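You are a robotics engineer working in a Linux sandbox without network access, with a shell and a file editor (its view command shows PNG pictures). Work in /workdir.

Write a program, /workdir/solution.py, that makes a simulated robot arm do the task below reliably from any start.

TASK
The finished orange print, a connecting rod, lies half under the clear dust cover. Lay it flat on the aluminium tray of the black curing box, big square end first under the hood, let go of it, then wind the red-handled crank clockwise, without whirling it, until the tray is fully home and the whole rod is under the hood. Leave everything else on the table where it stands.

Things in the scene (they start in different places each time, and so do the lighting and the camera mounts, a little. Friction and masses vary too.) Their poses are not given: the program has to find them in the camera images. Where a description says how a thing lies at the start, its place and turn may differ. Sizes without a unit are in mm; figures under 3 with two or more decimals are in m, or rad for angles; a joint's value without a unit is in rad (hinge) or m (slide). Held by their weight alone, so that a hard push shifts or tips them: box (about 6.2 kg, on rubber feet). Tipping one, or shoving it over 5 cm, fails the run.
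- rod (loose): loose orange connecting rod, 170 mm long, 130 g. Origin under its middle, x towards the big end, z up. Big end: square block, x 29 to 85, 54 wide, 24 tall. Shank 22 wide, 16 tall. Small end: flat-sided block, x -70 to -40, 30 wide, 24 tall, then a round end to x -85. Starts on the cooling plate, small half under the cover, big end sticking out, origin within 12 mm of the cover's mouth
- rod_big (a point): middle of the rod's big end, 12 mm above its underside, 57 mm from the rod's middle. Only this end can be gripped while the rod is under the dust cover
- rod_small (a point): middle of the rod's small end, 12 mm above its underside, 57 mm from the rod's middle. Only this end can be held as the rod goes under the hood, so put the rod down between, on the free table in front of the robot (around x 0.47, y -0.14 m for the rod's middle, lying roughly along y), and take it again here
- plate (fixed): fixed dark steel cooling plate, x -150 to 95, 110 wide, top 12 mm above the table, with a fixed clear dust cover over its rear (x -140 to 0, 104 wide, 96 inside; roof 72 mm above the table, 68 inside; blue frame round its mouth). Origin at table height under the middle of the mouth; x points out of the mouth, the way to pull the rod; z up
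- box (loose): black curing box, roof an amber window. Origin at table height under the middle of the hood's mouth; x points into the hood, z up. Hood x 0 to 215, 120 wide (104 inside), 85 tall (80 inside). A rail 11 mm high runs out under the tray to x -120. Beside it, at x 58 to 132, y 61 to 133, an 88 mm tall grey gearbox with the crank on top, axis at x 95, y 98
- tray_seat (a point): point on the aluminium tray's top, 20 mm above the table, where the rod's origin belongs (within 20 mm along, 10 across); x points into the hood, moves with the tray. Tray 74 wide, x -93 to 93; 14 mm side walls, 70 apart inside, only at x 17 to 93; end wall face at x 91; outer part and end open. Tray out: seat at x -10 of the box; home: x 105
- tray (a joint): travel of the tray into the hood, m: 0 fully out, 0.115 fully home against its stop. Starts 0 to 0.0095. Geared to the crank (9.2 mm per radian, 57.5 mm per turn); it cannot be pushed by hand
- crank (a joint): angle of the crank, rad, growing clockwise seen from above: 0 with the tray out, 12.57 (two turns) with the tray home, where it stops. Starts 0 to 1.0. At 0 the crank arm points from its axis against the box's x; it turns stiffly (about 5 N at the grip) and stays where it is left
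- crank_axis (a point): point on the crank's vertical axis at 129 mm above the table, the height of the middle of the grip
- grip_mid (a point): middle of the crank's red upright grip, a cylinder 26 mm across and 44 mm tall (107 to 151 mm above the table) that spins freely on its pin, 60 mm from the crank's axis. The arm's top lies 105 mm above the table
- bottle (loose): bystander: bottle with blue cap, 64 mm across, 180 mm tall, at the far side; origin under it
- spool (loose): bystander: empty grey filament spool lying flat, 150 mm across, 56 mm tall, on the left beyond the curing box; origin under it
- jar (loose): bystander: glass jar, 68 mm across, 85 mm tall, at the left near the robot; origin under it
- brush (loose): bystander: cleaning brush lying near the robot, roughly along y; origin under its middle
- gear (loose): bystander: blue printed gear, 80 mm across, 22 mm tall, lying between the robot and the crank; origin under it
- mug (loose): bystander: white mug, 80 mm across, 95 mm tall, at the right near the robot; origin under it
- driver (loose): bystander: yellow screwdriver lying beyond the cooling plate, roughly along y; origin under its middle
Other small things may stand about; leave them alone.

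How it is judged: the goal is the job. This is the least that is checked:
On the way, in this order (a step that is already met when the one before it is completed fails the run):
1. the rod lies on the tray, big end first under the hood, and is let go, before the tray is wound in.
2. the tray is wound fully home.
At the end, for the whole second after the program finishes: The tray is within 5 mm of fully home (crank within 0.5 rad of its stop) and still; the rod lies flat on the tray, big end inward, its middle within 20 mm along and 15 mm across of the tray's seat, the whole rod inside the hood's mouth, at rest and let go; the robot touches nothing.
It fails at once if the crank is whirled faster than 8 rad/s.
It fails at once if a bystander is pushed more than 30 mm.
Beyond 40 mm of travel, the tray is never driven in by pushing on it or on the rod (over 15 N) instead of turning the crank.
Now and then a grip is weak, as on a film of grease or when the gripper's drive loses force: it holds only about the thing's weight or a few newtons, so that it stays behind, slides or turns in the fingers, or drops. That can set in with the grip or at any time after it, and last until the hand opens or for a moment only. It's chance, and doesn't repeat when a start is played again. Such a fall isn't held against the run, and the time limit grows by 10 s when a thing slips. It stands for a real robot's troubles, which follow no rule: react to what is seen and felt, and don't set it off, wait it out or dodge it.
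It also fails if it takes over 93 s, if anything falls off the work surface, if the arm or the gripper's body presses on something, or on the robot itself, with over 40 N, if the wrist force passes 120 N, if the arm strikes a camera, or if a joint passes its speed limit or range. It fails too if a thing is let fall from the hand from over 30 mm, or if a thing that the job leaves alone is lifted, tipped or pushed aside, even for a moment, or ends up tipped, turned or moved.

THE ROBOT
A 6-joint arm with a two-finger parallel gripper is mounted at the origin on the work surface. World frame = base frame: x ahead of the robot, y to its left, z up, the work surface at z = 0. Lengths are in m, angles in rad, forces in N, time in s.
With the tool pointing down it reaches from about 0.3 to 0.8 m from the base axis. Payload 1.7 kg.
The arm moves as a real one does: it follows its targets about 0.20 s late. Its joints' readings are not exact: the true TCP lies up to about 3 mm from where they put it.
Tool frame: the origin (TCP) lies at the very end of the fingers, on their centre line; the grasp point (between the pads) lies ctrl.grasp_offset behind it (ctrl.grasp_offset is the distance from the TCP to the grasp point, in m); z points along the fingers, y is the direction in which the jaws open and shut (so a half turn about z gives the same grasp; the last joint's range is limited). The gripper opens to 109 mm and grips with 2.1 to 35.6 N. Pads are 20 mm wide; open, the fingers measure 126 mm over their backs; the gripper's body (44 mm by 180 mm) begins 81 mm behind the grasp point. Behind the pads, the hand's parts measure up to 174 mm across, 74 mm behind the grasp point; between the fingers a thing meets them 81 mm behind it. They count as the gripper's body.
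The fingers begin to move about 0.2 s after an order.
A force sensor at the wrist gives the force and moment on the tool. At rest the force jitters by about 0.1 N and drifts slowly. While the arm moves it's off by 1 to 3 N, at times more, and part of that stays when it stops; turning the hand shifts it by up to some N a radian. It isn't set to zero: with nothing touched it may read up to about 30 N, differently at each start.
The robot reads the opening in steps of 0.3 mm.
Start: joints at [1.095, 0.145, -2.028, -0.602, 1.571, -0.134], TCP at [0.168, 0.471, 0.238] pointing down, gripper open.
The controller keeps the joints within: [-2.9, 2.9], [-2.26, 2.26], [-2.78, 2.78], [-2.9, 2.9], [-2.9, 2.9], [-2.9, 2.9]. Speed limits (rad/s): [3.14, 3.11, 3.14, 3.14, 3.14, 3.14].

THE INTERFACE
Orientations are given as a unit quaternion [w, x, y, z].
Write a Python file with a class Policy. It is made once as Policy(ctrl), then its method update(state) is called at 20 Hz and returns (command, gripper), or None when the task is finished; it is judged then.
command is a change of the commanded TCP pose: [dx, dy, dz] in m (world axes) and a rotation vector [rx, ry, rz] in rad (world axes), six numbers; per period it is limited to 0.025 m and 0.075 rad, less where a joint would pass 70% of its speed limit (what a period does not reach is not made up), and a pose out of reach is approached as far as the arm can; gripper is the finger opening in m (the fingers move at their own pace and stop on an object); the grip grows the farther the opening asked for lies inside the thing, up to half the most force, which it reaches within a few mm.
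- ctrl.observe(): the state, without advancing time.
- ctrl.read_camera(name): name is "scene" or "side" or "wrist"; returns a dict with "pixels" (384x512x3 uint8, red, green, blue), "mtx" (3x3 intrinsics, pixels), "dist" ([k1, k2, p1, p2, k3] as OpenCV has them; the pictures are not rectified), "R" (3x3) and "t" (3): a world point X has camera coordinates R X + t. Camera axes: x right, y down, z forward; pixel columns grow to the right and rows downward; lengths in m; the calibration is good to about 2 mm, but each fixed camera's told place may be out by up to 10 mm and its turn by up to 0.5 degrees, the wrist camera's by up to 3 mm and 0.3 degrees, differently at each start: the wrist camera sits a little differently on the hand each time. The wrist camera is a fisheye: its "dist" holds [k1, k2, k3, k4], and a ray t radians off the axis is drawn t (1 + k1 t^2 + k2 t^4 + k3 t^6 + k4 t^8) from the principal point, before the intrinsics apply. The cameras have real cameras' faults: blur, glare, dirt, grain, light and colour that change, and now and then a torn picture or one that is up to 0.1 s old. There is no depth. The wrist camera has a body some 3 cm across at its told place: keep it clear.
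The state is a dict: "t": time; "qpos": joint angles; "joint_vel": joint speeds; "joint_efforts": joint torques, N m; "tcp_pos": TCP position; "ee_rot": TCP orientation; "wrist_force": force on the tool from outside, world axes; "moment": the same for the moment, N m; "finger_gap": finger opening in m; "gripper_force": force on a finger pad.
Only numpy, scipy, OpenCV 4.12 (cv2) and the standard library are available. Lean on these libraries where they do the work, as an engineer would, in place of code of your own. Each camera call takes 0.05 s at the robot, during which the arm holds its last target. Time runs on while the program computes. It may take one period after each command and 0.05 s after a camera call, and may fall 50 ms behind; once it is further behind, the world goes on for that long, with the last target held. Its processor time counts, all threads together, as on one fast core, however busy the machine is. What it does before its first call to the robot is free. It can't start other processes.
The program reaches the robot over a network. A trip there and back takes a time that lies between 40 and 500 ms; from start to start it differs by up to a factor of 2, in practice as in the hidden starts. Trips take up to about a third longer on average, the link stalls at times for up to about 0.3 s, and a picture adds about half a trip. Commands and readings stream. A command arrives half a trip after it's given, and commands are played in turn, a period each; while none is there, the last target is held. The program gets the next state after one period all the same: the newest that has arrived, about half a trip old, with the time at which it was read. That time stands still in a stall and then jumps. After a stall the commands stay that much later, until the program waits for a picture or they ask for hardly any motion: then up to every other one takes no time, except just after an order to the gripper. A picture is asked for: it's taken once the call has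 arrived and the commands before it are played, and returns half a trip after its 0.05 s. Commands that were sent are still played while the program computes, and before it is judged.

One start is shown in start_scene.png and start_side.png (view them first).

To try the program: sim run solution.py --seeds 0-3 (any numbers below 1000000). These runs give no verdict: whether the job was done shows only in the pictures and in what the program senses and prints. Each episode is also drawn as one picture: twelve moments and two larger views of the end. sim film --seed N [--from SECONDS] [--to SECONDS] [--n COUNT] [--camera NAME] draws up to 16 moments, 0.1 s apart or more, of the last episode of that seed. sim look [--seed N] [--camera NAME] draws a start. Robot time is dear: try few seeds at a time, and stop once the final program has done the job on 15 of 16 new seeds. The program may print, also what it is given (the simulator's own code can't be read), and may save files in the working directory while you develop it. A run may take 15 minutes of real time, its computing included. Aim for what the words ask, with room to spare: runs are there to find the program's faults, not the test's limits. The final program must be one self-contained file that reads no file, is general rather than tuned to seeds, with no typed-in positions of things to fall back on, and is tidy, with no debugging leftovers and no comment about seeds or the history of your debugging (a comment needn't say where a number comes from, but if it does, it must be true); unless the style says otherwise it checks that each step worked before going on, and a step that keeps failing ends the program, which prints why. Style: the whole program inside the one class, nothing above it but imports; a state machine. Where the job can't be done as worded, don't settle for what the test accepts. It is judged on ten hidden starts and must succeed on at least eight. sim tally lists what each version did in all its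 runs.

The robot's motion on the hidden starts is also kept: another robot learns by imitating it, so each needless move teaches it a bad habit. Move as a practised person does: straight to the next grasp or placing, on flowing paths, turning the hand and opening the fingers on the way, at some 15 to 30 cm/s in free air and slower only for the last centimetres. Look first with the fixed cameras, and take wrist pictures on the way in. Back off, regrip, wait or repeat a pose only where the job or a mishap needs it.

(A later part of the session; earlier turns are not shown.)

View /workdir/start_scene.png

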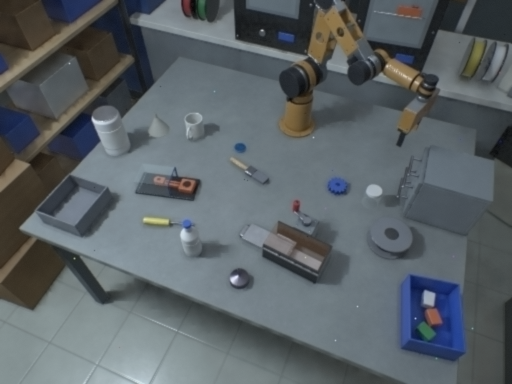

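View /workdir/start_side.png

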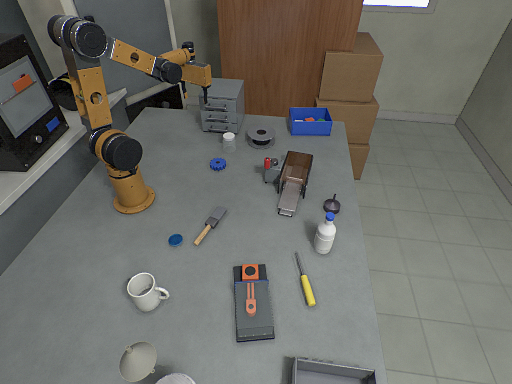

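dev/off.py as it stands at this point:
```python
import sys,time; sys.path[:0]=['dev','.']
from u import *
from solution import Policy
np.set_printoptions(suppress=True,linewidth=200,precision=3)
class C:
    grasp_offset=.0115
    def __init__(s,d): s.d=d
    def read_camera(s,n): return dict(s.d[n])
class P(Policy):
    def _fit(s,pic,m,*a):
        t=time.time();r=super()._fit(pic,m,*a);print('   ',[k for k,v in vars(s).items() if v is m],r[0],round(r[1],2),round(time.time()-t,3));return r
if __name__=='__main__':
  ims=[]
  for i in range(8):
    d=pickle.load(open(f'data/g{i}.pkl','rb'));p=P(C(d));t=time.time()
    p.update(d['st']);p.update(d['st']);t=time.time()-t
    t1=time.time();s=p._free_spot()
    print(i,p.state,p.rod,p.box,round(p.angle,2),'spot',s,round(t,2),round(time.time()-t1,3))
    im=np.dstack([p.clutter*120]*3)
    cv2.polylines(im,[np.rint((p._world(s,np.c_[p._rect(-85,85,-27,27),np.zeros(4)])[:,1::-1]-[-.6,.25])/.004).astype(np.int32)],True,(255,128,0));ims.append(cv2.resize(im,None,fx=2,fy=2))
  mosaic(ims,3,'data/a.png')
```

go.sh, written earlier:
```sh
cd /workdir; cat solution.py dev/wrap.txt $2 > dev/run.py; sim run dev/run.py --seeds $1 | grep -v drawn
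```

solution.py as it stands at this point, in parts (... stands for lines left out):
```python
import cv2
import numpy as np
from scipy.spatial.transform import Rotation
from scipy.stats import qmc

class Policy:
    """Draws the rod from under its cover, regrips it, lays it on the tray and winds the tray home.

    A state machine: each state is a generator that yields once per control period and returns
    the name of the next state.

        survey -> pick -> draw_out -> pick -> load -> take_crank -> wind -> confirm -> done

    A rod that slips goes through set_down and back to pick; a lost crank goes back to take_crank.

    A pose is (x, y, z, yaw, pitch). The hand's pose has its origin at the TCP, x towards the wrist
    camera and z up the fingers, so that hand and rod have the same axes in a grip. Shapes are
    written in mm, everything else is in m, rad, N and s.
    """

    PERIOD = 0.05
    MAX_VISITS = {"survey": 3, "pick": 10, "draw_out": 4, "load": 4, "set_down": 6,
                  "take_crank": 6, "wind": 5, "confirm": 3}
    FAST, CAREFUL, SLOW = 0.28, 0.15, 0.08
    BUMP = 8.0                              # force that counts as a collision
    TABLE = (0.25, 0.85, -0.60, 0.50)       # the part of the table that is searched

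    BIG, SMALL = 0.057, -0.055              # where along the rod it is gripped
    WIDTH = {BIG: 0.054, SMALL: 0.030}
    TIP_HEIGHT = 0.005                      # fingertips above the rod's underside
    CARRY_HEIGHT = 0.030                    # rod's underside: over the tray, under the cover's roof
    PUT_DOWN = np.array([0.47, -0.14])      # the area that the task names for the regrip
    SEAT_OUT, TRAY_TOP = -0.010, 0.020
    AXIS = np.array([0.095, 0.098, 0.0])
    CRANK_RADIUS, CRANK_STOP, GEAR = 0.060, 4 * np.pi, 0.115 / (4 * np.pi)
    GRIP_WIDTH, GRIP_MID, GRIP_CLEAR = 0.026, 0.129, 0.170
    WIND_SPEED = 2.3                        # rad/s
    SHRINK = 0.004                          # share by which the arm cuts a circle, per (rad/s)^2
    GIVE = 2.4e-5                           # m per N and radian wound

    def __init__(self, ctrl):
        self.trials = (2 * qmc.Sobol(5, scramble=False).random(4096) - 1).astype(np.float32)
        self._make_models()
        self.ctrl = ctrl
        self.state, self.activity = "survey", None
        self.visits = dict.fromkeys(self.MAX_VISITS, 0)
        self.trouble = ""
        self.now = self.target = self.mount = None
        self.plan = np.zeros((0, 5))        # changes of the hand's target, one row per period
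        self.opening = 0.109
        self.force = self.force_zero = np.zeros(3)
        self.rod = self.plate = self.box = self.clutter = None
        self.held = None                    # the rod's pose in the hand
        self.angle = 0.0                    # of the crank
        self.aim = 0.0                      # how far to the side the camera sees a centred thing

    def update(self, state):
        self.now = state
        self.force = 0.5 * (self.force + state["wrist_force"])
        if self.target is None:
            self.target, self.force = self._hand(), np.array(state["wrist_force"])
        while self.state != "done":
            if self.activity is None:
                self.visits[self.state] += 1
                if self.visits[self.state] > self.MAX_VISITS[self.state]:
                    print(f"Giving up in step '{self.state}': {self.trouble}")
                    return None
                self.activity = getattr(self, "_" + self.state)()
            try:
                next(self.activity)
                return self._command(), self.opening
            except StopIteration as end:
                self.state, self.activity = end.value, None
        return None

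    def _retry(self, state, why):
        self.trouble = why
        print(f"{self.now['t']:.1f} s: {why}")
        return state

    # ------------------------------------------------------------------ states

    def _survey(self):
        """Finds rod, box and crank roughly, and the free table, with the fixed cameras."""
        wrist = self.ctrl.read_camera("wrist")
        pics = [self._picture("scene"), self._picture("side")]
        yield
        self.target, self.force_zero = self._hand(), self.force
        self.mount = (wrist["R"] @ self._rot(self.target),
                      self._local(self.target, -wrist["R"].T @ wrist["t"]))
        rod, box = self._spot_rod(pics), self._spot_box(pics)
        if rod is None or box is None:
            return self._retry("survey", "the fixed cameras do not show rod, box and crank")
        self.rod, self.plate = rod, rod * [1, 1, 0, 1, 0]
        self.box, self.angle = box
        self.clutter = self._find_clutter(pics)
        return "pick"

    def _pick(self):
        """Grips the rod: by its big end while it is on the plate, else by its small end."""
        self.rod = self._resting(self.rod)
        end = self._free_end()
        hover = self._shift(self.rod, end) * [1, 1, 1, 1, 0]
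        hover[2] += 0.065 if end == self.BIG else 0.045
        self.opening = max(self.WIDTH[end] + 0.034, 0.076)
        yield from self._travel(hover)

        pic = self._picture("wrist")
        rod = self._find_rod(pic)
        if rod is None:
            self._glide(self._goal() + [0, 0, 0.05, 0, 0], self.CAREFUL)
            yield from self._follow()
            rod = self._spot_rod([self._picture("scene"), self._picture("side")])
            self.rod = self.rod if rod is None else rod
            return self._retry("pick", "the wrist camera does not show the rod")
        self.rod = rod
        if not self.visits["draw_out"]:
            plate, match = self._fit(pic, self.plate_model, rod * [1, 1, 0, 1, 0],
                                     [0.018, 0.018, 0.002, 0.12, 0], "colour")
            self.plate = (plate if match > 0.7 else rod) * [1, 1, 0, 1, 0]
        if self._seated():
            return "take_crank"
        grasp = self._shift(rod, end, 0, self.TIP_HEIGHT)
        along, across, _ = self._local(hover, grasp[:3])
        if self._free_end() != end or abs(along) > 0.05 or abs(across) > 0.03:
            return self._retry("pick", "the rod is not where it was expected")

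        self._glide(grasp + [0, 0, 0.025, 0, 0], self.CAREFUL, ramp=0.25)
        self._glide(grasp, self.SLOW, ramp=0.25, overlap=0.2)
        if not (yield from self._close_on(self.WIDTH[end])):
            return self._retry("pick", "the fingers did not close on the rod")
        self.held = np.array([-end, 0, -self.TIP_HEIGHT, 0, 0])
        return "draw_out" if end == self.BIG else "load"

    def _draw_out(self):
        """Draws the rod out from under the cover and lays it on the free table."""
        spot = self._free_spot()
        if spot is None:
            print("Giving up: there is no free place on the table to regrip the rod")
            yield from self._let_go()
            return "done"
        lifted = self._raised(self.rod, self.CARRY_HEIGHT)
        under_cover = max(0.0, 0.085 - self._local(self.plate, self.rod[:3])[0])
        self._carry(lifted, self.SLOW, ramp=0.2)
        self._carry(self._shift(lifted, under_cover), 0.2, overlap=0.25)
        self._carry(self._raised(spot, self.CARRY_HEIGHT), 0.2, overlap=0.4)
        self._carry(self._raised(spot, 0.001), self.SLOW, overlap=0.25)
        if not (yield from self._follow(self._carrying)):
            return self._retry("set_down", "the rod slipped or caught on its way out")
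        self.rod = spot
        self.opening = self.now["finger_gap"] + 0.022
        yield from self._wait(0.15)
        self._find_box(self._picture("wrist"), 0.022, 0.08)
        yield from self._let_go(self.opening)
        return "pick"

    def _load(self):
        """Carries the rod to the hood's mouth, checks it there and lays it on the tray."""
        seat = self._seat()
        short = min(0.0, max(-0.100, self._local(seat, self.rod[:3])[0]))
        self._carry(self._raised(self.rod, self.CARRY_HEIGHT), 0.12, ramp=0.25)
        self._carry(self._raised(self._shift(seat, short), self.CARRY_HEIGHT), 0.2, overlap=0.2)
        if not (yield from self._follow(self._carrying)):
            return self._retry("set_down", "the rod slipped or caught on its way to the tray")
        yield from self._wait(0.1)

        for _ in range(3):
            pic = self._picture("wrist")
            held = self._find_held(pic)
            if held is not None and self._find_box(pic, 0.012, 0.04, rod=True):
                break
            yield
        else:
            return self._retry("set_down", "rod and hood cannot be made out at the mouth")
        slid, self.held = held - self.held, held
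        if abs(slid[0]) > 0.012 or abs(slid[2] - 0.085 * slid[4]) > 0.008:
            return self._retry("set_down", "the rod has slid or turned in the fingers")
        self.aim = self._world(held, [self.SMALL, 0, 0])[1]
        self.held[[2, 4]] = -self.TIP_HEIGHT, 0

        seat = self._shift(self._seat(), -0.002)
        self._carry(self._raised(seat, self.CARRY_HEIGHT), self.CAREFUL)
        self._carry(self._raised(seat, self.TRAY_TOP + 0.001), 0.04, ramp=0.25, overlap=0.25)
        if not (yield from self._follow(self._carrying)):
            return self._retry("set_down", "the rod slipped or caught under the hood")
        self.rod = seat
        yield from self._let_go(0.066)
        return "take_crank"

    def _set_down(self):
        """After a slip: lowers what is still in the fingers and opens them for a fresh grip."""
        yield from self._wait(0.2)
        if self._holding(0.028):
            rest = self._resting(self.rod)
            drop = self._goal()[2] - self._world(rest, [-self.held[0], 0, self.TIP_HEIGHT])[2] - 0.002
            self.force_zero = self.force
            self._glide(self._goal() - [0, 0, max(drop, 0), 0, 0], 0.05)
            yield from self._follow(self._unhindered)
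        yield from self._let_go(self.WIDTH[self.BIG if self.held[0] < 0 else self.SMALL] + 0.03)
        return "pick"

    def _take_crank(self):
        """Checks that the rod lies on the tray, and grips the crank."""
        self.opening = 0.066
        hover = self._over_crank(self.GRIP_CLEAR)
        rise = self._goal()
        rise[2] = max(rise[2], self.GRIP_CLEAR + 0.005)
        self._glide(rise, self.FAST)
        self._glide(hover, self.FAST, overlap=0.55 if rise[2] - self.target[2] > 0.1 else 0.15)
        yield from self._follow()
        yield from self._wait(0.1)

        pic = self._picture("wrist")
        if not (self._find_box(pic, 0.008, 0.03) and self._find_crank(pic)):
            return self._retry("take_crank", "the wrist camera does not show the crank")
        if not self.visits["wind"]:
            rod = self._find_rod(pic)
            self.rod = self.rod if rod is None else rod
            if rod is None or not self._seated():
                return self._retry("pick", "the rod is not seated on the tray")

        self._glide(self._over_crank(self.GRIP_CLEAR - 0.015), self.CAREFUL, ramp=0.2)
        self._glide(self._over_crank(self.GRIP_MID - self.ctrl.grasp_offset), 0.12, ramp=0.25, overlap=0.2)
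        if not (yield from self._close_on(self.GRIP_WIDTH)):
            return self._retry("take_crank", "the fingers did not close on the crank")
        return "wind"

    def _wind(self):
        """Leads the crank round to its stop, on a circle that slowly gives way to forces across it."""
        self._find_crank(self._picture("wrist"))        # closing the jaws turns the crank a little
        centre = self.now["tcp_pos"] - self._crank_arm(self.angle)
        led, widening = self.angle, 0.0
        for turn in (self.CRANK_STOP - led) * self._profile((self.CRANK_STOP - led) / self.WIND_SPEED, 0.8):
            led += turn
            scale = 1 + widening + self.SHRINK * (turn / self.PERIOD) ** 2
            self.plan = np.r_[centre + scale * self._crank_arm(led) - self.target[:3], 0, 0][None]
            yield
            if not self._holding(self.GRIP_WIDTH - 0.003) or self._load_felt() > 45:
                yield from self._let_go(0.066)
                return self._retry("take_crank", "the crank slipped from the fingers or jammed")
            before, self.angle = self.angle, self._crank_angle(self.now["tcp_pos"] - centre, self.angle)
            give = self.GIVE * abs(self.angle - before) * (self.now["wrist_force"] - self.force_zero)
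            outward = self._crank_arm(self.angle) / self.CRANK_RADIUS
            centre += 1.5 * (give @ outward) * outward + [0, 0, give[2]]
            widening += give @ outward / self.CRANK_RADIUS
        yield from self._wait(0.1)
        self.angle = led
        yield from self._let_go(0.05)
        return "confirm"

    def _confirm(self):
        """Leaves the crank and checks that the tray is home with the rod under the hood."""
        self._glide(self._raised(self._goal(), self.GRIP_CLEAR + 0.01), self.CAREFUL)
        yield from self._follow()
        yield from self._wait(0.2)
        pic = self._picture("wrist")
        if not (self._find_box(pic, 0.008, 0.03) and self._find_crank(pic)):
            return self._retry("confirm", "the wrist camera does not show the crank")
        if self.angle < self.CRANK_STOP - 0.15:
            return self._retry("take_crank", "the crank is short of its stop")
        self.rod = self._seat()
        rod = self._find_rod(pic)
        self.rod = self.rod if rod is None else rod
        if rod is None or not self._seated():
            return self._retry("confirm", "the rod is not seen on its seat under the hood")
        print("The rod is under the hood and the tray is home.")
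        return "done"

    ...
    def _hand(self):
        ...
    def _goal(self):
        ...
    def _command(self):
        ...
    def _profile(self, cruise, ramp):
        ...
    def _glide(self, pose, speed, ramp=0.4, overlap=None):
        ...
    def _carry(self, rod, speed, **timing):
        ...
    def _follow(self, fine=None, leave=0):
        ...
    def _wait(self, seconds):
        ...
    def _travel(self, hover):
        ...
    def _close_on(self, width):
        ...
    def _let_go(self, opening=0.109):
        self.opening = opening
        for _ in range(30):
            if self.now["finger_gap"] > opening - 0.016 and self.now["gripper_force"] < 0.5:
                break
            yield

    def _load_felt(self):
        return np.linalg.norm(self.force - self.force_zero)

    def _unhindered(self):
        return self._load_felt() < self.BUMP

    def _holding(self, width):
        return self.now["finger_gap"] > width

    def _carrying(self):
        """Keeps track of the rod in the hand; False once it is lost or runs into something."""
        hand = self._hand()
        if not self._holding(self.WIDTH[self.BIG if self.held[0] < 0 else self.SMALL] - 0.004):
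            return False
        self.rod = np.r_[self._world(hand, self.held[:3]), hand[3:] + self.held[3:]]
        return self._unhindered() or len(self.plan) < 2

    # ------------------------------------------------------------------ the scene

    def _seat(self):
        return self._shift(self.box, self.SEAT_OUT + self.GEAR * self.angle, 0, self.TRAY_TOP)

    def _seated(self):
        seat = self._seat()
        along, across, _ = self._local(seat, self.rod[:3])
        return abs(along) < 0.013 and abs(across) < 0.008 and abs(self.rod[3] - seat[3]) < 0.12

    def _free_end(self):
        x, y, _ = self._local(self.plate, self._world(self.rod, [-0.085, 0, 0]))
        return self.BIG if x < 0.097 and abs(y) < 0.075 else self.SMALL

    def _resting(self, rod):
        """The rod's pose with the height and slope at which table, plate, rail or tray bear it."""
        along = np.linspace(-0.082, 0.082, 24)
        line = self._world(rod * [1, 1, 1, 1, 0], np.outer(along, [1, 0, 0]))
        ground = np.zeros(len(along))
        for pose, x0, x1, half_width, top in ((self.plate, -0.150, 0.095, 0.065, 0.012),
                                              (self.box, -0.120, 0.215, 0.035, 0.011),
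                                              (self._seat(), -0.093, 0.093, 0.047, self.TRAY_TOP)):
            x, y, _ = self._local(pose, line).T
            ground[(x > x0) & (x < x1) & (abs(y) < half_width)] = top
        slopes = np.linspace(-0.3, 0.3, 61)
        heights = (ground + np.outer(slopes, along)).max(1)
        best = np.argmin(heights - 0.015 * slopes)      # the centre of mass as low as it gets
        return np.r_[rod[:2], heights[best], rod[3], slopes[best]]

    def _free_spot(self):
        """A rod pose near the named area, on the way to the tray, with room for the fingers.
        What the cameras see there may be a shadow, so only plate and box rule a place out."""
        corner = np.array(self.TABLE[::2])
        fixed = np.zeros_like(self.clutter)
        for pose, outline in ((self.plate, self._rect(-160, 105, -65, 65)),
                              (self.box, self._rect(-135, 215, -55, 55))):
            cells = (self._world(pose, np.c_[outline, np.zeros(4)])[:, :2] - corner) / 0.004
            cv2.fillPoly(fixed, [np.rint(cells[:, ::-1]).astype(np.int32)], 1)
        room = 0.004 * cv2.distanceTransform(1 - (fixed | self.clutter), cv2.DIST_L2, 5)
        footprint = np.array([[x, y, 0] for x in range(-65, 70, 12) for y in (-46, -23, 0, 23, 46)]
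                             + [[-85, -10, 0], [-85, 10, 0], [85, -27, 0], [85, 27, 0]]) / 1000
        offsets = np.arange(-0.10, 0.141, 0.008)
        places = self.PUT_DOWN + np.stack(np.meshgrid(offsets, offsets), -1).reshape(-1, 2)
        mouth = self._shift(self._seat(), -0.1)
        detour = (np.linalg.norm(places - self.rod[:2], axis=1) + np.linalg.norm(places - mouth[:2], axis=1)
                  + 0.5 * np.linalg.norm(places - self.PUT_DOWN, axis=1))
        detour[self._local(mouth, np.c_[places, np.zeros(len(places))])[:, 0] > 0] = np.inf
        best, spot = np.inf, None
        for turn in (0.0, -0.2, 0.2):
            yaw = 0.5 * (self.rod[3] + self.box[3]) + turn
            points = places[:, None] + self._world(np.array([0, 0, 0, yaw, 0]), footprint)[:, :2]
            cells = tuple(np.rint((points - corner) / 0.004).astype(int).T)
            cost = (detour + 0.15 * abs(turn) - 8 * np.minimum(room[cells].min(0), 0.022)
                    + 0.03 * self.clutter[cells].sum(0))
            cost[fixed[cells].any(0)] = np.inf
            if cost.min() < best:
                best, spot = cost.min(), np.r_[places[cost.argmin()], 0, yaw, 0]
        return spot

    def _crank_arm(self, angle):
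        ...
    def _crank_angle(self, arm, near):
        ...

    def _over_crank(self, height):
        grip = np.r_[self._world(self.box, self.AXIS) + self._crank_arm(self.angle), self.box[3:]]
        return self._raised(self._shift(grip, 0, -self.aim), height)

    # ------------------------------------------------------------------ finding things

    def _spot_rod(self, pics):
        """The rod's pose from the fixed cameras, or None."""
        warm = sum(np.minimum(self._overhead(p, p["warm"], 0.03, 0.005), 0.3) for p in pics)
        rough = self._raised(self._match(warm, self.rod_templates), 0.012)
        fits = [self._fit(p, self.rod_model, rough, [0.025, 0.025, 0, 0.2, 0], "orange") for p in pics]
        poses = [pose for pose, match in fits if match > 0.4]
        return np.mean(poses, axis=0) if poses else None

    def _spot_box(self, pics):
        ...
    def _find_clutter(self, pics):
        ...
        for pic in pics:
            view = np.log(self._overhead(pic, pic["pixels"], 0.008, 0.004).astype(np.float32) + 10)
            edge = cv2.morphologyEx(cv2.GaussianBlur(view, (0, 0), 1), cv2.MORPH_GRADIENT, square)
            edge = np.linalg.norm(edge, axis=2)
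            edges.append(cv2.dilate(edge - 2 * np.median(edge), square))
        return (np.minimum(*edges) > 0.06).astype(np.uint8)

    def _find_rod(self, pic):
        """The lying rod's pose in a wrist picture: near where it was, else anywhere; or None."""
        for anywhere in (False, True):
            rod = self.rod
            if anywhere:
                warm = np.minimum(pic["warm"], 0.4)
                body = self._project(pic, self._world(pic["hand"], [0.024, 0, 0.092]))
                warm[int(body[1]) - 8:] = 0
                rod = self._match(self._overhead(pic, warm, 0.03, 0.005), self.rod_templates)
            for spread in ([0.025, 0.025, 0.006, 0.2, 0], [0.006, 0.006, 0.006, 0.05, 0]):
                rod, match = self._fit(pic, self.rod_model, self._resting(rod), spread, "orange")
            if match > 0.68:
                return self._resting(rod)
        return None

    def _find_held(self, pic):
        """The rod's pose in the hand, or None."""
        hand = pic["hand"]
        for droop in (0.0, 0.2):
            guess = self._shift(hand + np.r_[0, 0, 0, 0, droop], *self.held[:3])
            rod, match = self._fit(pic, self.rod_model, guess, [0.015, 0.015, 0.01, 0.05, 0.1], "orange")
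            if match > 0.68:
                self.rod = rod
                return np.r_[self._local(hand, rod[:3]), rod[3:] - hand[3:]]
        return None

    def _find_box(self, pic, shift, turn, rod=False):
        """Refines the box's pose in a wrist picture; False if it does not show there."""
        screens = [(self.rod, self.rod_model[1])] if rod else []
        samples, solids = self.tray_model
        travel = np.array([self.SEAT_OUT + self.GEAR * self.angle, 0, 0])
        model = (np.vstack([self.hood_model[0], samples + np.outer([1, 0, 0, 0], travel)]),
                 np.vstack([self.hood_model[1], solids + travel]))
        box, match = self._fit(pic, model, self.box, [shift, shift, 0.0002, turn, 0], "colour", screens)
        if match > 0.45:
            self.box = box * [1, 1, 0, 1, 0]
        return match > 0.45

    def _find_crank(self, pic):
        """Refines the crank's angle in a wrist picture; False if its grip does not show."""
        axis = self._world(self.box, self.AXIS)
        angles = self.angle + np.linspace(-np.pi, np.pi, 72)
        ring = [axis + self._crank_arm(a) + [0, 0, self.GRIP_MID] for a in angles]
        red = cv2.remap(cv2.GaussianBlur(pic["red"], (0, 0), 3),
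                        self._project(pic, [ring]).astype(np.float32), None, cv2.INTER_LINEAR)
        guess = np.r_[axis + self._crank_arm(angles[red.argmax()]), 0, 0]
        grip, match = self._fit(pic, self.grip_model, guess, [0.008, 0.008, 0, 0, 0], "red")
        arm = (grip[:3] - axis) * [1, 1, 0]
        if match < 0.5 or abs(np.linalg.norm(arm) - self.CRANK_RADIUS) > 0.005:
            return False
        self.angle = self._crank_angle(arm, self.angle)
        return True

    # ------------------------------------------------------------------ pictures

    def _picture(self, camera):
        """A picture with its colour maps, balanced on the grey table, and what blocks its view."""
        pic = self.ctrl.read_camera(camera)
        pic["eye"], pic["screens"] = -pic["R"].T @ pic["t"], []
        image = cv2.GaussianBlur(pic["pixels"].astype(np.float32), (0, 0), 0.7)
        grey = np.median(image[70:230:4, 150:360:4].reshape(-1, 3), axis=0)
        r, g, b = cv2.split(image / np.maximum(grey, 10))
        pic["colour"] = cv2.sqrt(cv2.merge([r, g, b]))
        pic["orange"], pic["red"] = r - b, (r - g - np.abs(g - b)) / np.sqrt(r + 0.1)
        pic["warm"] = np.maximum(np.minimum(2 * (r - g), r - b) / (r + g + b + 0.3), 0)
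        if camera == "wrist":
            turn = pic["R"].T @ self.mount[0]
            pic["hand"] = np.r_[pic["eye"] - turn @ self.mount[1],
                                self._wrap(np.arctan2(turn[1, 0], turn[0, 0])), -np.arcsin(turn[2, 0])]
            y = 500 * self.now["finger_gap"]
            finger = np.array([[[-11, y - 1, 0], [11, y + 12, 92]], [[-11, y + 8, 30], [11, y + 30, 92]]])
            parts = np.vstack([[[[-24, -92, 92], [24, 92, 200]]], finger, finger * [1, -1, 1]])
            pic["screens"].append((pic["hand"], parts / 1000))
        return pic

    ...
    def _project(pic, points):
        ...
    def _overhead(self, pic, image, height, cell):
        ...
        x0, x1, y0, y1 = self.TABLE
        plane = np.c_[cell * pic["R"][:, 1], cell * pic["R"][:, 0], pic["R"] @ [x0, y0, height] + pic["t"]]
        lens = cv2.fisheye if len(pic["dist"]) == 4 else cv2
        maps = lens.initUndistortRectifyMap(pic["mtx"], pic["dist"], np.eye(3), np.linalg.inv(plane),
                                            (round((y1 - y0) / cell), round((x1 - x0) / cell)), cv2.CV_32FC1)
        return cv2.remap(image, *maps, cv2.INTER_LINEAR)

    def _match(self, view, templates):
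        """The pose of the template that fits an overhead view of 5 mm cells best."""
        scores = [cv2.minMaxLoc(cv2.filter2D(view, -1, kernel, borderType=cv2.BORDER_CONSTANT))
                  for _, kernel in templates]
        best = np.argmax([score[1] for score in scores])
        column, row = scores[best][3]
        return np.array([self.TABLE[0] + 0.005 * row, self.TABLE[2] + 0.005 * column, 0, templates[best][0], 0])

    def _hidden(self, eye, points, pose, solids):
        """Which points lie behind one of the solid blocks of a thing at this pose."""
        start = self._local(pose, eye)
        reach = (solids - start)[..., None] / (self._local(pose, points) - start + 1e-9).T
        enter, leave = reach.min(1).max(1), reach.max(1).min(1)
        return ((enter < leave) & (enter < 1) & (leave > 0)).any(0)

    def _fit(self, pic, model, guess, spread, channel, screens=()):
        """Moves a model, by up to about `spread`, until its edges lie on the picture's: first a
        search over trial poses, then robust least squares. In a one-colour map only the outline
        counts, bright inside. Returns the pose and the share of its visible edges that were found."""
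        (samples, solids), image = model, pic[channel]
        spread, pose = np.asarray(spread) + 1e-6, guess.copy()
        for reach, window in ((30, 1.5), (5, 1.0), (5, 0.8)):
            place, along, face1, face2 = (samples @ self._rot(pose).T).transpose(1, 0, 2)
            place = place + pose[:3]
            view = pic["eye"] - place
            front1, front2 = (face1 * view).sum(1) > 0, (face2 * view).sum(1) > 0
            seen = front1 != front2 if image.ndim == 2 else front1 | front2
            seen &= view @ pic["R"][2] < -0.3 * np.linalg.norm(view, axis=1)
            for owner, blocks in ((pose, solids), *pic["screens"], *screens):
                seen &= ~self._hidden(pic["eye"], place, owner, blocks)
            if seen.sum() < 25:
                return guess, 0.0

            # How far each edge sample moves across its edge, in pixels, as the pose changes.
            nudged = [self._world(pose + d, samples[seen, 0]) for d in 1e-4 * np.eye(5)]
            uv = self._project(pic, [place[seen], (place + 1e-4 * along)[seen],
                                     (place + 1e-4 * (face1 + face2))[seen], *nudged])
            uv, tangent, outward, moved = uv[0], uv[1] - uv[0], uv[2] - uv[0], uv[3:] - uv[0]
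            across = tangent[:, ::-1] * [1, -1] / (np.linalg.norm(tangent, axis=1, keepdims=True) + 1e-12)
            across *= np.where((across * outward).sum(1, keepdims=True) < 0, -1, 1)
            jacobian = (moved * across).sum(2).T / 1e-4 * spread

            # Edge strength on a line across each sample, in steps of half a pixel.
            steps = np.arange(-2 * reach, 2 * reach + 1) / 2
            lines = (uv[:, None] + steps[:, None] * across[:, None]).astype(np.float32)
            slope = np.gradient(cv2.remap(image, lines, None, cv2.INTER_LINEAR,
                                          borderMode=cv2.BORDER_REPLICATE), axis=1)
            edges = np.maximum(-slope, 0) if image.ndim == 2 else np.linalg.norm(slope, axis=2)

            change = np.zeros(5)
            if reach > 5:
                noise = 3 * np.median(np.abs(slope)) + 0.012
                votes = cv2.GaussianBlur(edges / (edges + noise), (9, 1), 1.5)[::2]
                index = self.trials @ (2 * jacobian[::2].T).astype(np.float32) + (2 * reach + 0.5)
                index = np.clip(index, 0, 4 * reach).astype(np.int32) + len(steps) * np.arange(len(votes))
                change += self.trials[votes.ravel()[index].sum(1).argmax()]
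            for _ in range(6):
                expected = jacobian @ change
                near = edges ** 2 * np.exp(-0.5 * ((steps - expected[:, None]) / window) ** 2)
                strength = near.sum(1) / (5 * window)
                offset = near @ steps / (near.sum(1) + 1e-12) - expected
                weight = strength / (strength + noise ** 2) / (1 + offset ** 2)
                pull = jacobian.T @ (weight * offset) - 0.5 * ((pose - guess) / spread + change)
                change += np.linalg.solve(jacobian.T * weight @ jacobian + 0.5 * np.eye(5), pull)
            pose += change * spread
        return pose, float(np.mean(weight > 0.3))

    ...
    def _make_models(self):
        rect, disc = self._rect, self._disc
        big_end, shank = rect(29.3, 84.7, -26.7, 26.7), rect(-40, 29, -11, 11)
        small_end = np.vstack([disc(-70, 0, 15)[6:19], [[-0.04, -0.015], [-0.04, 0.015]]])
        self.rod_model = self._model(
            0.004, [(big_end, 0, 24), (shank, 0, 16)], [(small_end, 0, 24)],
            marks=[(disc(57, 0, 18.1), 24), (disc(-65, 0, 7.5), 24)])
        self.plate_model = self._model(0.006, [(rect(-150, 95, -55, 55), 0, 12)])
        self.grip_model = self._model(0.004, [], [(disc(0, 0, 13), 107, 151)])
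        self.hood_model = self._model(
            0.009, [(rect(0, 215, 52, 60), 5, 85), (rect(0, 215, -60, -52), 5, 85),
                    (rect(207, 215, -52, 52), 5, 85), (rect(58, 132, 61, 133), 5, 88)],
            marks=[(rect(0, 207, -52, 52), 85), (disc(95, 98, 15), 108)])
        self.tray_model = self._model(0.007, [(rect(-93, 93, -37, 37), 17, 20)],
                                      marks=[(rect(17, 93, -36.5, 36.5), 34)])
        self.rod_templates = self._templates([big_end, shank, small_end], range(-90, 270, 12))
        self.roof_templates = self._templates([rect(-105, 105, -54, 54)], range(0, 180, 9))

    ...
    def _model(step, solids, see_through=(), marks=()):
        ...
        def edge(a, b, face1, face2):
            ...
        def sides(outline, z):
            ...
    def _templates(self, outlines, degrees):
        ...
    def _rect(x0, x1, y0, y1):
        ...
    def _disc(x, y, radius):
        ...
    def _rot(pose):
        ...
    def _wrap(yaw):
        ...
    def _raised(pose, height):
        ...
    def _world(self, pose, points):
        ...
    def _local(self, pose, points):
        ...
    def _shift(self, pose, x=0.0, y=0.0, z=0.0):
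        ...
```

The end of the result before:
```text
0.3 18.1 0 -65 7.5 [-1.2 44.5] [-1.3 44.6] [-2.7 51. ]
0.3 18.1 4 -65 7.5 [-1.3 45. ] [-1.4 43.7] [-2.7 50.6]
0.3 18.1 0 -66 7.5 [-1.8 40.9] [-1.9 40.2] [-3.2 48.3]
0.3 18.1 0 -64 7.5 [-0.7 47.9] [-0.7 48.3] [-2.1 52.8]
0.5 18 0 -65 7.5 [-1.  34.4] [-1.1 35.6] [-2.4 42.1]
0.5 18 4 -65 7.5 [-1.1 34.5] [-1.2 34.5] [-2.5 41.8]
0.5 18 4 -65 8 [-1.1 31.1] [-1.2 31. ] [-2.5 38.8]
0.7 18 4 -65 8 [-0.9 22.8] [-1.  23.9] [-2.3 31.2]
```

```bash
cd /workdir; python3 - <<'E'
s=open('solution.py').read()
def rep(a,b):
    global s
    assert s.count(a)==1,(s.count(a),a)
    s=s.replace(a,b)
def between(a,b,new):
    global s
    i=s.index(a);j=s.index(b);s=s[:i]+new+s[j:]

rep("rect(29.3, 84.7, -26.7, 26.7)","rect(29.6, 84.4, -26.4, 26.4)")
rep("disc(57, 0, 18.1), 24), (disc(-65, 0, 7.5), 24)","disc(57, 0, 17.8), 24), (disc(-65, 0, 8), 24)")
rep("""        self.hood_model =""","""        self.pin_model = self._model(0.004, [], marks=[(disc(0, 0, 6), 152)])
        self.hub_model = self._model(0.004, [], marks=[(disc(0, 0, 15), 108)])
        self.hood_model =""")
rep("seen.sum() < 25","seen.sum() < 15")

between("    def _find_crank","    # ------------------------------------------------------------------ pictures",'''    def _find_crank(self, pic):
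        """Refines the crank's axis and angle in a wrist picture; False if its grip does not show."""
        axis = np.r_[self._world(self.box, self.AXIS), 0, 0]
        ring = axis[:3] + [self._crank_arm(a) for a in np.linspace(0, 2 * np.pi, 120)]
        red = cv2.remap(cv2.GaussianBlur(pic["red"], (0, 0), 4),
                        self._project(pic, [ring + [0, 0, 0.135]]).astype(np.float32), None, cv2.INTER_LINEAR)
        grip, match = self._fit(pic, self.grip_model, np.r_[ring[red.argmax()], 0, 0], [0.008, 0.008, 0, 0, 0], "red")
        pin, pin_match = self._fit(pic, self.pin_model, grip, [0.004, 0.004, 0, 0, 0], "red")
        hub, hub_match = self._fit(pic, self.hub_model, axis, [0.004, 0.004, 0, 0, 0], "colour")
        grip, hub = pin if pin_match > 0.7 else grip, hub if hub_match > 0.6 else axis
        arm = (grip - hub)[:3] * [1, 1, 0]
        if max(match, pin_match) < 0.6 or abs(np.linalg.norm(arm) - self.CRANK_RADIUS) > 0.005:
            return False
        self.box = self.box + (hub - axis) * [1, 1, 0, 0, 0]
        self.angle = self._crank_angle(arm, self.angle)
        return True

    def _find_load(self, pic):
        """Whether the rod is seen on its seat. Once the winding has begun, the rod's place also
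        tells the crank's whole turns."""
        self.rod = self._seat()
        rod = self._find_rod(pic)
        if rod is None:
            return False
        self.rod = rod
        if self.visits["wind"]:
            turns = round(self._local(self._seat(), rod[:3])[0] / (2 * np.pi * self.GEAR))
            self.angle += 2 * np.pi * turns
        return self._seated()

''')
between("    def _find_rod","    def _find_held",'''    def _find_rod(self, pic):
        """The lying rod's pose in a wrist picture: where it was, else anywhere near; or None."""
        for astray in (False, True):
            rod = self.rod
            if astray:
                warm = np.minimum(pic["warm"], 0.4)
                body = self._project(pic, self._world(pic["hand"], [0.024, 0, 0.092]))
                warm[int(body[1]) - 8:] = 0
                rod = self._match(self._overhead(pic, warm, 0.03, 0.005), self.rod_templates, near=self.rod)
            for spread in ([0.025, 0.025, 0, 0.2, 0], [0.006, 0.006, 0.004 * astray, 0.05, 0]):
                rod, match = self._fit(pic, self.rod_model, self._resting(rod), spread, "orange")
            if match > 0.58:
                return self._resting(rod)
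        return None

''')
between("    def _match","    def _hidden",'''    def _match(self, view, templates, near=None):
        """The pose of the template that fits an overhead view of 5 mm cells best."""
        cells = self.TABLE[::2] + 0.005 * np.moveaxis(np.indices(view.shape), 0, -1)
        allowed = 1 if near is None else np.linalg.norm(cells - near[:2], axis=2) < 0.15
        scores = np.array([cv2.filter2D(view, -1, kernel, borderType=cv2.BORDER_CONSTANT)
                           for _, kernel in templates]) * allowed
        best, row, column = np.unravel_index(scores.argmax(), scores.shape)
        return np.r_[cells[row, column], 0, templates[best][0], 0]

''')
between("    def _free_end","    def _free_spot",'''    def _ground(self, points, margin):
        """The height of table, plate, rail or tray under the points, or within a margin beside."""
        ground = np.zeros(len(points))
        for pose, x0, x1, half_width, top in ((self.plate, -0.150, 0.095, 0.055, 0.012),
                                              (self.box, -0.120, 0.215, 0.025, 0.011),
                                              (self._seat(), -0.093, 0.093, 0.037, self.TRAY_TOP)):
            x, y, _ = self._local(pose, points).T
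            ground[(x > x0) & (x < x1) & (abs(y) < half_width + margin)] = top
        return ground

    def _resting(self, rod):
        """The rod's pose with the height and slope at which it lies there."""
        along = np.linspace(-0.082, 0.082, 24)
        ground = self._ground(self._world(rod * [1, 1, 1, 1, 0], np.outer(along, [1, 0, 0])), 0.01)
        slopes = np.linspace(-0.3, 0.3, 61)
        heights = (ground + np.outer(slopes, along)).max(1)
        best = np.argmin(heights - 0.015 * slopes)      # the centre of mass as low as it gets
        return np.r_[rod[:2], heights[best], rod[3], slopes[best]]

    def _free_end(self):
        """The small end, unless it is still over the plate or the fingers have no room there."""
        x, y, _ = self._local(self.plate, self._world(self.rod, [-0.085, 0, 0]))
        tips = self._world(self.rod, [[self.SMALL + dx, dy, self.TIP_HEIGHT]
                                      for dx in (-0.012, 0.012) for dy in (-0.04, -0.02, 0.02, 0.04)])
        blocked = (self._ground(tips, 0.0) > tips[:, 2] + 0.002).any()
        return self.BIG if blocked or (x < 0.095 and abs(y) < 0.065) else self.SMALL

''')
between("    def _load_felt","    # ------------------------------------------------------------------ the scene",'''    def _load_felt(self):
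        return np.linalg.norm(self.force - self.force_zero)

    def _unhindered(self):
        return self._load_felt() < self.BUMP

    def _gripping(self):
        return self.now["finger_gap"] > self.opening + 0.005

    def _carrying(self):
        """Keeps track of the rod in the hand; False once it is lost or runs into something."""
        if self.now["finger_gap"] < self.WIDTH[self.end] - 0.004:
            return False
        hand = self._hand()
        self.rod = np.r_[self._world(hand, self.held[:3]), hand[3:] + self.held[3:]]
        return self._unhindered() or len(self.plan) < 2

    def _bending(self):
        """The wrist's moment about the jaws' axis, less what the hand's inertia adds."""
        before, middle, after = self.recent
        speeds = [(b["tcp_pos"] - a["tcp_pos"]) / (b["t"] - a["t"]) for a, b in ((before, middle), (middle, after))]
        acceleration = 2 * (speeds[1] - speeds[0]) / (after["t"] - before["t"])
        axes = self._rot(self._hand())
        return middle["moment"] @ axes[:, 1] - self.INERTIA @ (acceleration @ axes)

    def _carrying_level(self):
        """Like _carrying, and False when the lifted rod's overhang is no longer felt."""
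        if self.now["tcp_pos"][2] > self.CARRY_HEIGHT and self.now is self.recent[-1]:
            missing = self.overhang - self._bending()
            self.sagging = self.sagging + 1 if missing > 0.05 else 0
            if not self.sagging:                        # the sensor drifts as the hand turns
                self.overhang -= np.clip(missing, -0.007, 0.007)
        return self._carrying() and self.sagging < 3

''')
between("    def _pick","    def _wind",'''    def _pick(self):
        """Grips the rod: by its big end while it is on the plate, else by its small end."""
        self.rod = self._resting(self.rod)
        self.end = self._free_end()
        hover = self._shift(self.rod, self.end) * [1, 1, 1, 1, 0]
        hover[2] += 0.065 if self.end == self.BIG else 0.045
        if self.end == self.BIG:
            self.opening = self.WIDTH[self.BIG] + 0.034
        yield from self._travel(hover)

        pic = self._picture("wrist")
        rod = self._find_rod(pic)
        if rod is None:
            self._glide(self._raised(hover, 0.12), self.CAREFUL)
            yield from self._follow()
            rod = self._spot_rod([self._picture("scene"), self._picture("side")], near=self.rod)
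            self.rod = self.rod if rod is None else rod
            return self._retry("pick", "the wrist camera does not show the rod")
        if self.survey_error is None:
            self._correct_survey(pic, rod)
        self.rod = rod
        if self._seated():
            return "take_crank"
        grasp = self._shift(rod, self.end, 0, self.TIP_HEIGHT)
        along, across, _ = self._local(hover, grasp[:3])
        if self._free_end() != self.end or abs(along) > 0.05 or abs(across) > 0.035:
            return self._retry("pick", "the rod is not where it was expected")

        self.opening = self.WIDTH[self.end] + 0.032
        self._glide(grasp + [0, 0, 0.028, 0, 0], self.CAREFUL, ramp=0.25)
        self._glide(grasp, self.SLOW, ramp=0.25, overlap=0.2)
        yield from self._follow(leave=3)
        self.overhang = self._bending() + self.OVERHANG
        if not (yield from self._close_on(self.WIDTH[self.end])):
            return self._retry("pick", "the fingers did not close on the rod")
        self.held = np.array([-self.end, 0, -self.TIP_HEIGHT, 0, 0])
        return "draw_out" if self.end == self.BIG else "to_mouth"

    def _draw_out(self):
        """Draws the rod out from under the cover and lays it on the free table."""
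        spot = self._free_spot()
        if spot is None:
            yield from self._let_go(0.088)
            return self._retry("failed", "there is no free place on the table to regrip the rod")
        lifted = self._raised(self.rod, self.CARRY_HEIGHT)
        under_cover = max(0.0, 0.085 - self._local(self.plate, self.rod[:3])[0])
        self._carry(lifted, self.SLOW, ramp=0.2)
        self._carry(self._shift(lifted, under_cover), 0.2, overlap=0.25)
        self._carry(self._raised(spot, self.CARRY_HEIGHT), 0.2, overlap=0.4)
        self._carry(self._raised(spot, 0.001), self.SLOW, overlap=0.25)
        if not (yield from self._follow(self._carrying)):
            return self._retry("set_down", "the rod slipped or caught on its way out")
        self.rod = spot
        self.opening = self.WIDTH[self.BIG] + 0.022
        yield from self._wait(0.15)
        self._find_box(self._picture("wrist"), 0.016, 0.06)
        yield from self._let_go(self.opening)
        return "pick"

    def _to_mouth(self):
        """Carries the rod to the hood's mouth."""
        seat = self._seat()
        short = np.clip(self._local(seat, self.rod[:3])[0], -0.100, 0.0)
        self._carry(self._raised(self.rod, self.CARRY_HEIGHT), 0.12, ramp=0.25)
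        self._carry(self._raised(self._shift(seat, short), self.CARRY_HEIGHT), 0.2, overlap=0.2)
        self.sagging = 0
        if (yield from self._follow(self._carrying_level)):
            yield from self._wait(0.1)
            return "load"
        yield from self._wait(0.2)
        if self._carrying() and self._held_firmly(self._picture("wrist")):
            self.overhang = self._bending()
            return self._retry("to_mouth", "something was felt, but the rod is still in place")
        return self._retry("set_down", "the rod slipped or caught on its way to the tray")

    def _load(self):
        """Checks rod and hood from close by, slides the rod in and lays it on the tray."""
        for _ in range(3):
            pic = self._picture("wrist")
            held = self._held_firmly(pic)
            if held and self._find_box(pic, 0.012, 0.04, rod=True):
                break
            yield
        else:
            return self._retry("set_down", "the wrist camera does not show the hood" if held
                               else "the rod has slid or turned in the fingers")
        self.aim = self._world(self.held, [self.SMALL, 0, 0])[1]
        seat = self._shift(self._seat(), -0.002)
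        self._carry(self._raised(seat, self.CARRY_HEIGHT), self.CAREFUL)
        self._carry(self._raised(seat, self.TRAY_TOP + 0.001), 0.04, ramp=0.25, overlap=0.25)
        if not (yield from self._follow(self._carrying)):
            return self._retry("set_down", "the rod slipped or caught under the hood")
        self.rod = seat
        yield from self._let_go(0.062)
        return "take_crank"

    def _set_down(self):
        """After a slip: lowers what is still in the fingers and opens them for a fresh grip."""
        yield from self._wait(0.15)
        if self._gripping():
            rest = self._world(self._resting(self.rod), [self.end, 0, self.TIP_HEIGHT + 0.002])
            self.force_zero = self.force
            self._glide(self._goal() - [0, 0, max(self._goal()[2] - rest[2], 0), 0, 0], 0.05, ramp=0.25)
            yield from self._follow(self._unhindered)
        yield from self._let_go(self.WIDTH[self.end] + 0.032)
        return "pick"

    def _take_crank(self):
        """Checks that the rod lies on the tray, and grips the crank."""
        self.opening = 0.062
        start = self._goal()
        self._glide(self._raised(start, self.GRIP_CLEAR + 0.005), self.FAST)
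        self._glide(self._over_crank(self.GRIP_CLEAR), self.FAST, overlap=0.55 if start[2] < 0.07 else 0.15)
        yield from self._follow()
        yield from self._wait(0.1)

        pic = self._picture("wrist")
        if not (self._find_box(pic, 0.008, 0.03) and self._find_crank(pic)):
            return self._retry("take_crank", "the wrist camera does not show the crank")
        if not self._find_load(pic) and not self.visits["wind"]:
            return self._retry("pick", "the rod is not seen on its seat")

        self._glide(self._over_crank(self.GRIP_CLEAR - 0.008), self.CAREFUL, ramp=0.2)
        self._glide(self._over_crank(self.GRIP_MID - self.ctrl.grasp_offset), 0.12, ramp=0.25, overlap=0.2)
        if not (yield from self._close_on(self.GRIP_WIDTH)):
            return self._retry("take_crank", "the fingers did not close on the crank")
        return "wind"

''')
rep("""        for turn in (self.CRANK_STOP - led) * self._profile((self.CRANK_STOP - led) / self.WIND_SPEED, 0.8):""",
"""        to_go = self.CRANK_STOP + 0.015 - led           # a millimetre more, to lean on the stop
        for turn in to_go * self._profile(to_go / self.WIND_SPEED, 0.8):""")
rep("""            if not self._holding(self.GRIP_WIDTH - 0.003) or self._load_felt() > 45:
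                yield from self._let_go(0.066)""","""            if self.now["finger_gap"] < self.GRIP_WIDTH - 0.003 or self._load_felt() > self.JAM:
                yield from self._let_go(0.062)""")
between("        if self.angle < self.CRANK_STOP - 0.15:","        print(\"The rod is under",'''        seated = self._find_load(pic)
        if self.angle < self.CRANK_STOP - 0.15:
            return self._retry("take_crank", "the crank is short of its stop")
        if not seated:
            return self._retry("confirm", "the rod is not seen on its seat under the hood")
''')
between("    def _find_held","    def _find_box",'''    def _held_firmly(self, pic):
        """Whether the rod is seen in the hand much as it was gripped; if so, refines how it is held."""
        hand = pic["hand"]
        rod, match = self._fit(pic, self.rod_model, self._shift(hand, *self.held[:3]),
                               [0.015, 0.015, 0.01, 0.05, 0.1], "orange")
        seen = np.r_[self._local(hand, rod[:3]), rod[3:] - hand[3:]]
        sag = self._world(self.held, [0.085, 0, 0])[2] - self._world(seen, [0.085, 0, 0])[2]
        if match < 0.65 or abs(seen[0] + self.end) > 0.012 or abs(sag) > 0.008:
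            return False
        self.rod, self.held[[0, 1, 3]] = rod, seen[[0, 1, 3]]
        return True

    def _correct_survey(self, pic, rod):
        """The first close look at the rod shows the plate, and by how much the fixed cameras are out."""
        self.survey_error = (self.rod - rod) * [1, 1, 0, 0, 0]
        self.box = self.box - self.survey_error
        plate, match = self._fit(pic, self.plate_model, self._raised(rod, 0), [0.018, 0.018, 0, 0.12, 0], "colour")
        self.plate = self._raised(plate if match > 0.7 else rod, 0)

''')
rep("corner = np.array(self.TABLE[::2])","corner = self.TABLE[::2] - self.survey_error[:2]")
rep("def _spot_rod(self, pics):","def _spot_rod(self, pics, near=None):")
rep("self._match(warm, self.rod_templates), 0.012","self._match(warm, self.rod_templates, near), 0.012")
rep("""        if camera == "wrist":
            turn""","""        if camera == "wrist":
            turn""")
between("    PERIOD = 0.05","    # ------------------------------------------------------------------ states",'''    PERIOD = 0.05
    MAX_VISITS = {"survey": 3, "pick": 12, "draw_out": 4, "to_mouth": 6, "load": 4, "set_down": 6,
                  "take_crank": 8, "wind": 5, "confirm": 3}
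    FAST, CAREFUL, SLOW = 0.28, 0.15, 0.08
    BUMP, JAM = 8.0, 45.0                   # forces that count as a collision, and as a jammed crank
    INERTIA = np.array([0.095, 0, 0.014])   # wrist moment per acceleration along the hand's axes
    TABLE = (0.25, 0.85, -0.60, 0.50)       # the part of the table that is searched

    BIG, SMALL = 0.057, -0.055              # where along the rod it is gripped
    WIDTH = {BIG: 0.054, SMALL: 0.030}
    OVERHANG = 0.09                         # moment of the rod held by its small end
    TIP_HEIGHT = 0.005                      # fingertips above the rod's underside
    CARRY_HEIGHT = 0.030                    # rod's underside: over the tray, under the cover's roof
    PUT_DOWN = np.array([0.47, -0.14])      # the area that the task names for the regrip

    SEAT_OUT, TRAY_TOP = -0.010, 0.020
    AXIS = np.array([0.095, 0.098, 0.0])    # of the crank, in the box
    CRANK_RADIUS, CRANK_STOP, GEAR = 0.060, 4 * np.pi, 0.115 / (4 * np.pi)
    GRIP_WIDTH, GRIP_MID, GRIP_CLEAR = 0.026, 0.129, 0.170
    WIND_SPEED = 2.3                        # rad/s
    SHRINK = 0.004                          # share by which the arm cuts a circle, per (rad/s)^2
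    GIVE = 2.4e-5                           # m per N and radian wound

    def __init__(self, ctrl):
        self.trials = (2 * qmc.Sobol(5, scramble=False).random(4096) - 1).astype(np.float32)
        self._make_models()
        self.ctrl = ctrl
        self.state, self.activity = "survey", None
        self.visits = dict.fromkeys(self.MAX_VISITS, 0)
        self.trouble = ""

        self.now, self.recent = None, []    # the newest state, and the last three that differ
        self.force = self.force_zero = None
        self.mount = None                   # the wrist camera's turn and place in the hand
        self.target = None                  # the commanded hand pose
        self.plan = np.zeros((0, 5))        # its coming changes, one row per period
        self.opening = 0.109

        self.rod = self.plate = self.box = self.clutter = self.survey_error = None
        self.angle = 0.0                    # of the crank
        self.end = self.held = None         # where the rod is gripped, and its pose in the hand
        self.overhang, self.sagging = 0.0, 0
        self.aim = 0.0                      # how far to the side the wrist camera sees a centred thing

    def update(self, state):
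        if self.now is None:
            self.now, self.recent, self.force = state, [state], state["wrist_force"]
            self.target = self._hand()
        self.now, self.force = state, 0.5 * (self.force + state["wrist_force"])
        if state["t"] > self.recent[-1]["t"] + 0.5 * self.PERIOD:
            self.recent = self.recent[-2:] + [state]

        while self.state not in ("done", "failed"):
            if self.activity is None:
                self.visits[self.state] += 1
                if self.visits[self.state] > self.MAX_VISITS[self.state]:
                    self.state = "failed"
                    break
                self.activity = getattr(self, "_" + self.state)()
            try:
                next(self.activity)
                return self._command(), self.opening
            except StopIteration as end:
                self.state, self.activity = end.value, None
        print("Done: the rod is under the hood and the tray is home." if self.state == "done"
              else f"Giving up: {self.trouble}.")
        return None

    def _retry(self, state, why):
        """Notes what went wrong and names the state that deals with it."""
        self.trouble = why
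        print(f"{self.now['t']:.1f} s: {why}")
        return state

''')
rep("""        print("The rod is under the hood and the tray is home.")\n""","")
rep("survey -> pick -> draw_out -> pick -> load -> take_crank -> wind -> confirm -> done","survey -> pick -> draw_out -> pick -> to_mouth -> load -> take_crank -> wind -> confirm")
open('solution.py','w').write(s)
E
cat > dev/bottle.py <<'E'
from off import *
import glob
def stat(p,pics):
    maps=[]
    for c in pics:
        r,g,b=cv2.split(c['colour']**2);p.TABLE=(.55,.95,-.4,.2);maps.append(cv2.GaussianBlur(p._overhead(c,np.maximum(b-r,0)/(r+g+b+.3),.172,.005),(0,0),2));p.TABLE=Policy.TABLE
    _,m,_,l=cv2.minMaxLoc(np.minimum(*maps));B=np.array([.55+.005*l[1],-.4+.005*l[0],0])
    h=p._shift(p._seat(),-.155);x,y,_=p._local(h,B);cl=np.hypot(max(abs(x)-.022,0),max(abs(y)-.09,0))-.032
    print('bottle',B[:2],round(m,2),'box',p.box[[0,1,3]],'rod',p.rod[[0,1,3]],'local',round(x,3),round(y,3),'clear',round(cl,3))
for fn in sorted(glob.glob('data/g*.pkl')+glob.glob('data/r_*.pkl')):
    d=pickle.load(open(fn,'rb'))
    if 'pics' in d: d={'scene':d['pics'][0],'side':d['pics'][1]}
    p=Policy(C(d));pics=[p._picture('scene'),p._picture('side')];p.rod=p._spot_rod(pics);p.box,p.angle=p._spot_box(pics);stat(p,pics)
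E
bash dev/go.sh 3-6; python3 dev/bottle.py
```

```text
seed 3: ran (25.97 s, 0.07 s of it while the program computed)
  peaks (forces smoothed over 0.04 s; joint_speed as a share of its limit): {'wrist_N': 24.21, 'joint_speed': 0.26}
  printed:
    Done: the rod is under the hood and the tray is home.
    survey@0.0 pick@0.4 draw_out@5.8 pick@8.4 to_mouth@10.7 load@12.4 take_crank@14.2 wind@16.9 confirm@23.5 done@24.5
    angle-stop -0.028 rod-seat [-0.0012 -0.0028  0.    ] aim -0.0006
    /workdir/data/r_1593.pkl
seed 4: ran (26.39 s, 0.16 s of it while the program computed)
  peaks (forces smoothed over 0.04 s; joint_speed as a share of its limit): {'wrist_N': 30.95, 'joint_speed': 0.25}
  printed:
    Done: the rod is under the hood and the tray is home.
    survey@0.0 pick@0.4 draw_out@6.1 pick@8.7 to_mouth@11.1 load@12.6 take_crank@14.4 wind@17.3 confirm@24.0 done@24.9
    angle-stop -0.002 rod-seat [-0.0016 -0.0011  0.    ] aim -0.0004
    /workdir/data/r_1148.pkl
seed 5: ran (25.97 s, 0.09 s of it while the program computed)
  peaks (forces smoothed over 0.04 s; joint_speed as a share of its limit): {'wrist_N': 31.26, 'joint_speed': 0.26}
  printed:
    Done: the rod is under the hood and the tray is home.
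    survey@0.0 pick@0.4 draw_out@5.7 pick@8.2 to_mouth@10.5 load@12.3 take_crank@14.1 wind@16.9 confirm@23.5 done@24.5
    angle-stop -0.017 rod-seat [-0.0015 -0.002   0.    ] aim -0.0013
    /workdir/data/r_1712.pkl
seed 6: ran (36.24 s, 0.06 s of it while the program computed)
  peaks (forces smoothed over 0.04 s; joint_speed as a share of its limit): {'wrist_N': 29.59, 'joint_speed': 0.25}
  printed:
    12.2 s: the rod slipped or caught on its way to the tray
    18.3 s: the wrist camera does not show the hood
    23.4 s: the rod slipped or caught under the hood
    27.2 s: the rod has slid or turned in the fingers
    31.4 s: the wrist camera does not show the hood
    Giving up: the wrist camera does not show the hood.
    survey@0.0 pick@0.4 draw_out@6.0 pick@8.4 to_mouth@10.8 set_down@12.2 pick@13.9 to_mouth@16.5 load@17.6 set_down@18.3 pick@19.3 to_mouth@21.3 load@21.9 set_down@23.4 pick@24.2 to_mouth@26.0 load@26.6 set_down@27.2 pick@28.2 to_mouth@30.1 load@30.7 set_down@31.4 pick@32.4 to_mouth@34.3 failed@34.9
    angle-stop -12.526 rod-seat [-0.0183  0.0007  0.0069] aim -0.001
    /workdir/data/r_1314.pkl
4 run
bottle [ 0.75 -0.1 ] 0.1 box [0.578 0.138 1.324] rod [ 0.511 -0.299  1.702] local -0.032 -0.225 clear 0.104
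bottle [ 0.815 -0.125] 0.09 box [0.662 0.06  1.367] rod [ 0.605 -0.328  1.475] local 0.01 -0.187 clear 0.065
bottle [ 0.83 -0.14] 0.08 box [0.611 0.056 1.62 ] rod [ 0.509 -0.373  1.304] local -0.045 -0.209 clear 0.089
bottle [ 0.775 -0.14 ] 0.1 box [0.592 0.15  1.371] rod [ 0.516 -0.397  1.223] local -0.088 -0.237 clear 0.129
bottle [ 0.79  -0.165] 0.12 box [0.651 0.123 1.792] rod [ 0.5   -0.333  1.573] local -0.15 -0.072 clear 0.096
bottle [ 0.835 -0.13 ] 0.09 box [0.668 0.134 1.456] rod [ 0.434 -0.332  1.216] local -0.082 -0.196 clear 0.09
bottle [ 0.835 -0.1  ] 0.09 box [0.593 0.095 1.51 ] rod [ 0.582 -0.313  1.469] local -0.015 -0.254 clear 0.132
bottle [ 0.805 -0.1  ] 0.13 box [0.624 0.113 1.45 ] rod [ 0.522 -0.287  1.752] local -0.027 -0.205 clear 0.083
bottle [ 0.815 -0.125] 0.09 box [0.662 0.06  1.366] rod [ 0.605 -0.328  1.474] local 0.011 -0.187 clear 0.065
bottle [ 0.79  -0.165] 0.12 box [0.651 0.123 1.792] rod [ 0.5   -0.333  1.575] local -0.15 -0.072 clear 0.096
bottle [ 0.835 -0.1  ] 0.09 box [0.593 0.095 1.51 ] rod [ 0.582 -0.313  1.471] local -0.015 -0.253 clear 0.131
bottle [ 0.75 -0.1 ] 0.1 box [0.578 0.138 1.324] rod [ 0.511 -0.299  1.701] local -0.032 -0.225 clear 0.103
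bottle [ 0.775 -0.14 ] 0.1 box [0.592 0.15  1.371] rod [ 0.516 -0.397  1.225] local -0.088 -0.237 clear 0.129
bottle [ 0.83 -0.14] 0.08 box [0.611 0.056 1.62 ] rod [ 0.509 -0.373  1.304] local -0.045 -0.209 clear 0.089
bottle [ 0.835 -0.13 ] 0.09 box [0.668 0.134 1.453] rod [ 0.434 -0.332  1.217] local -0.082 -0.196 clear 0.09
```

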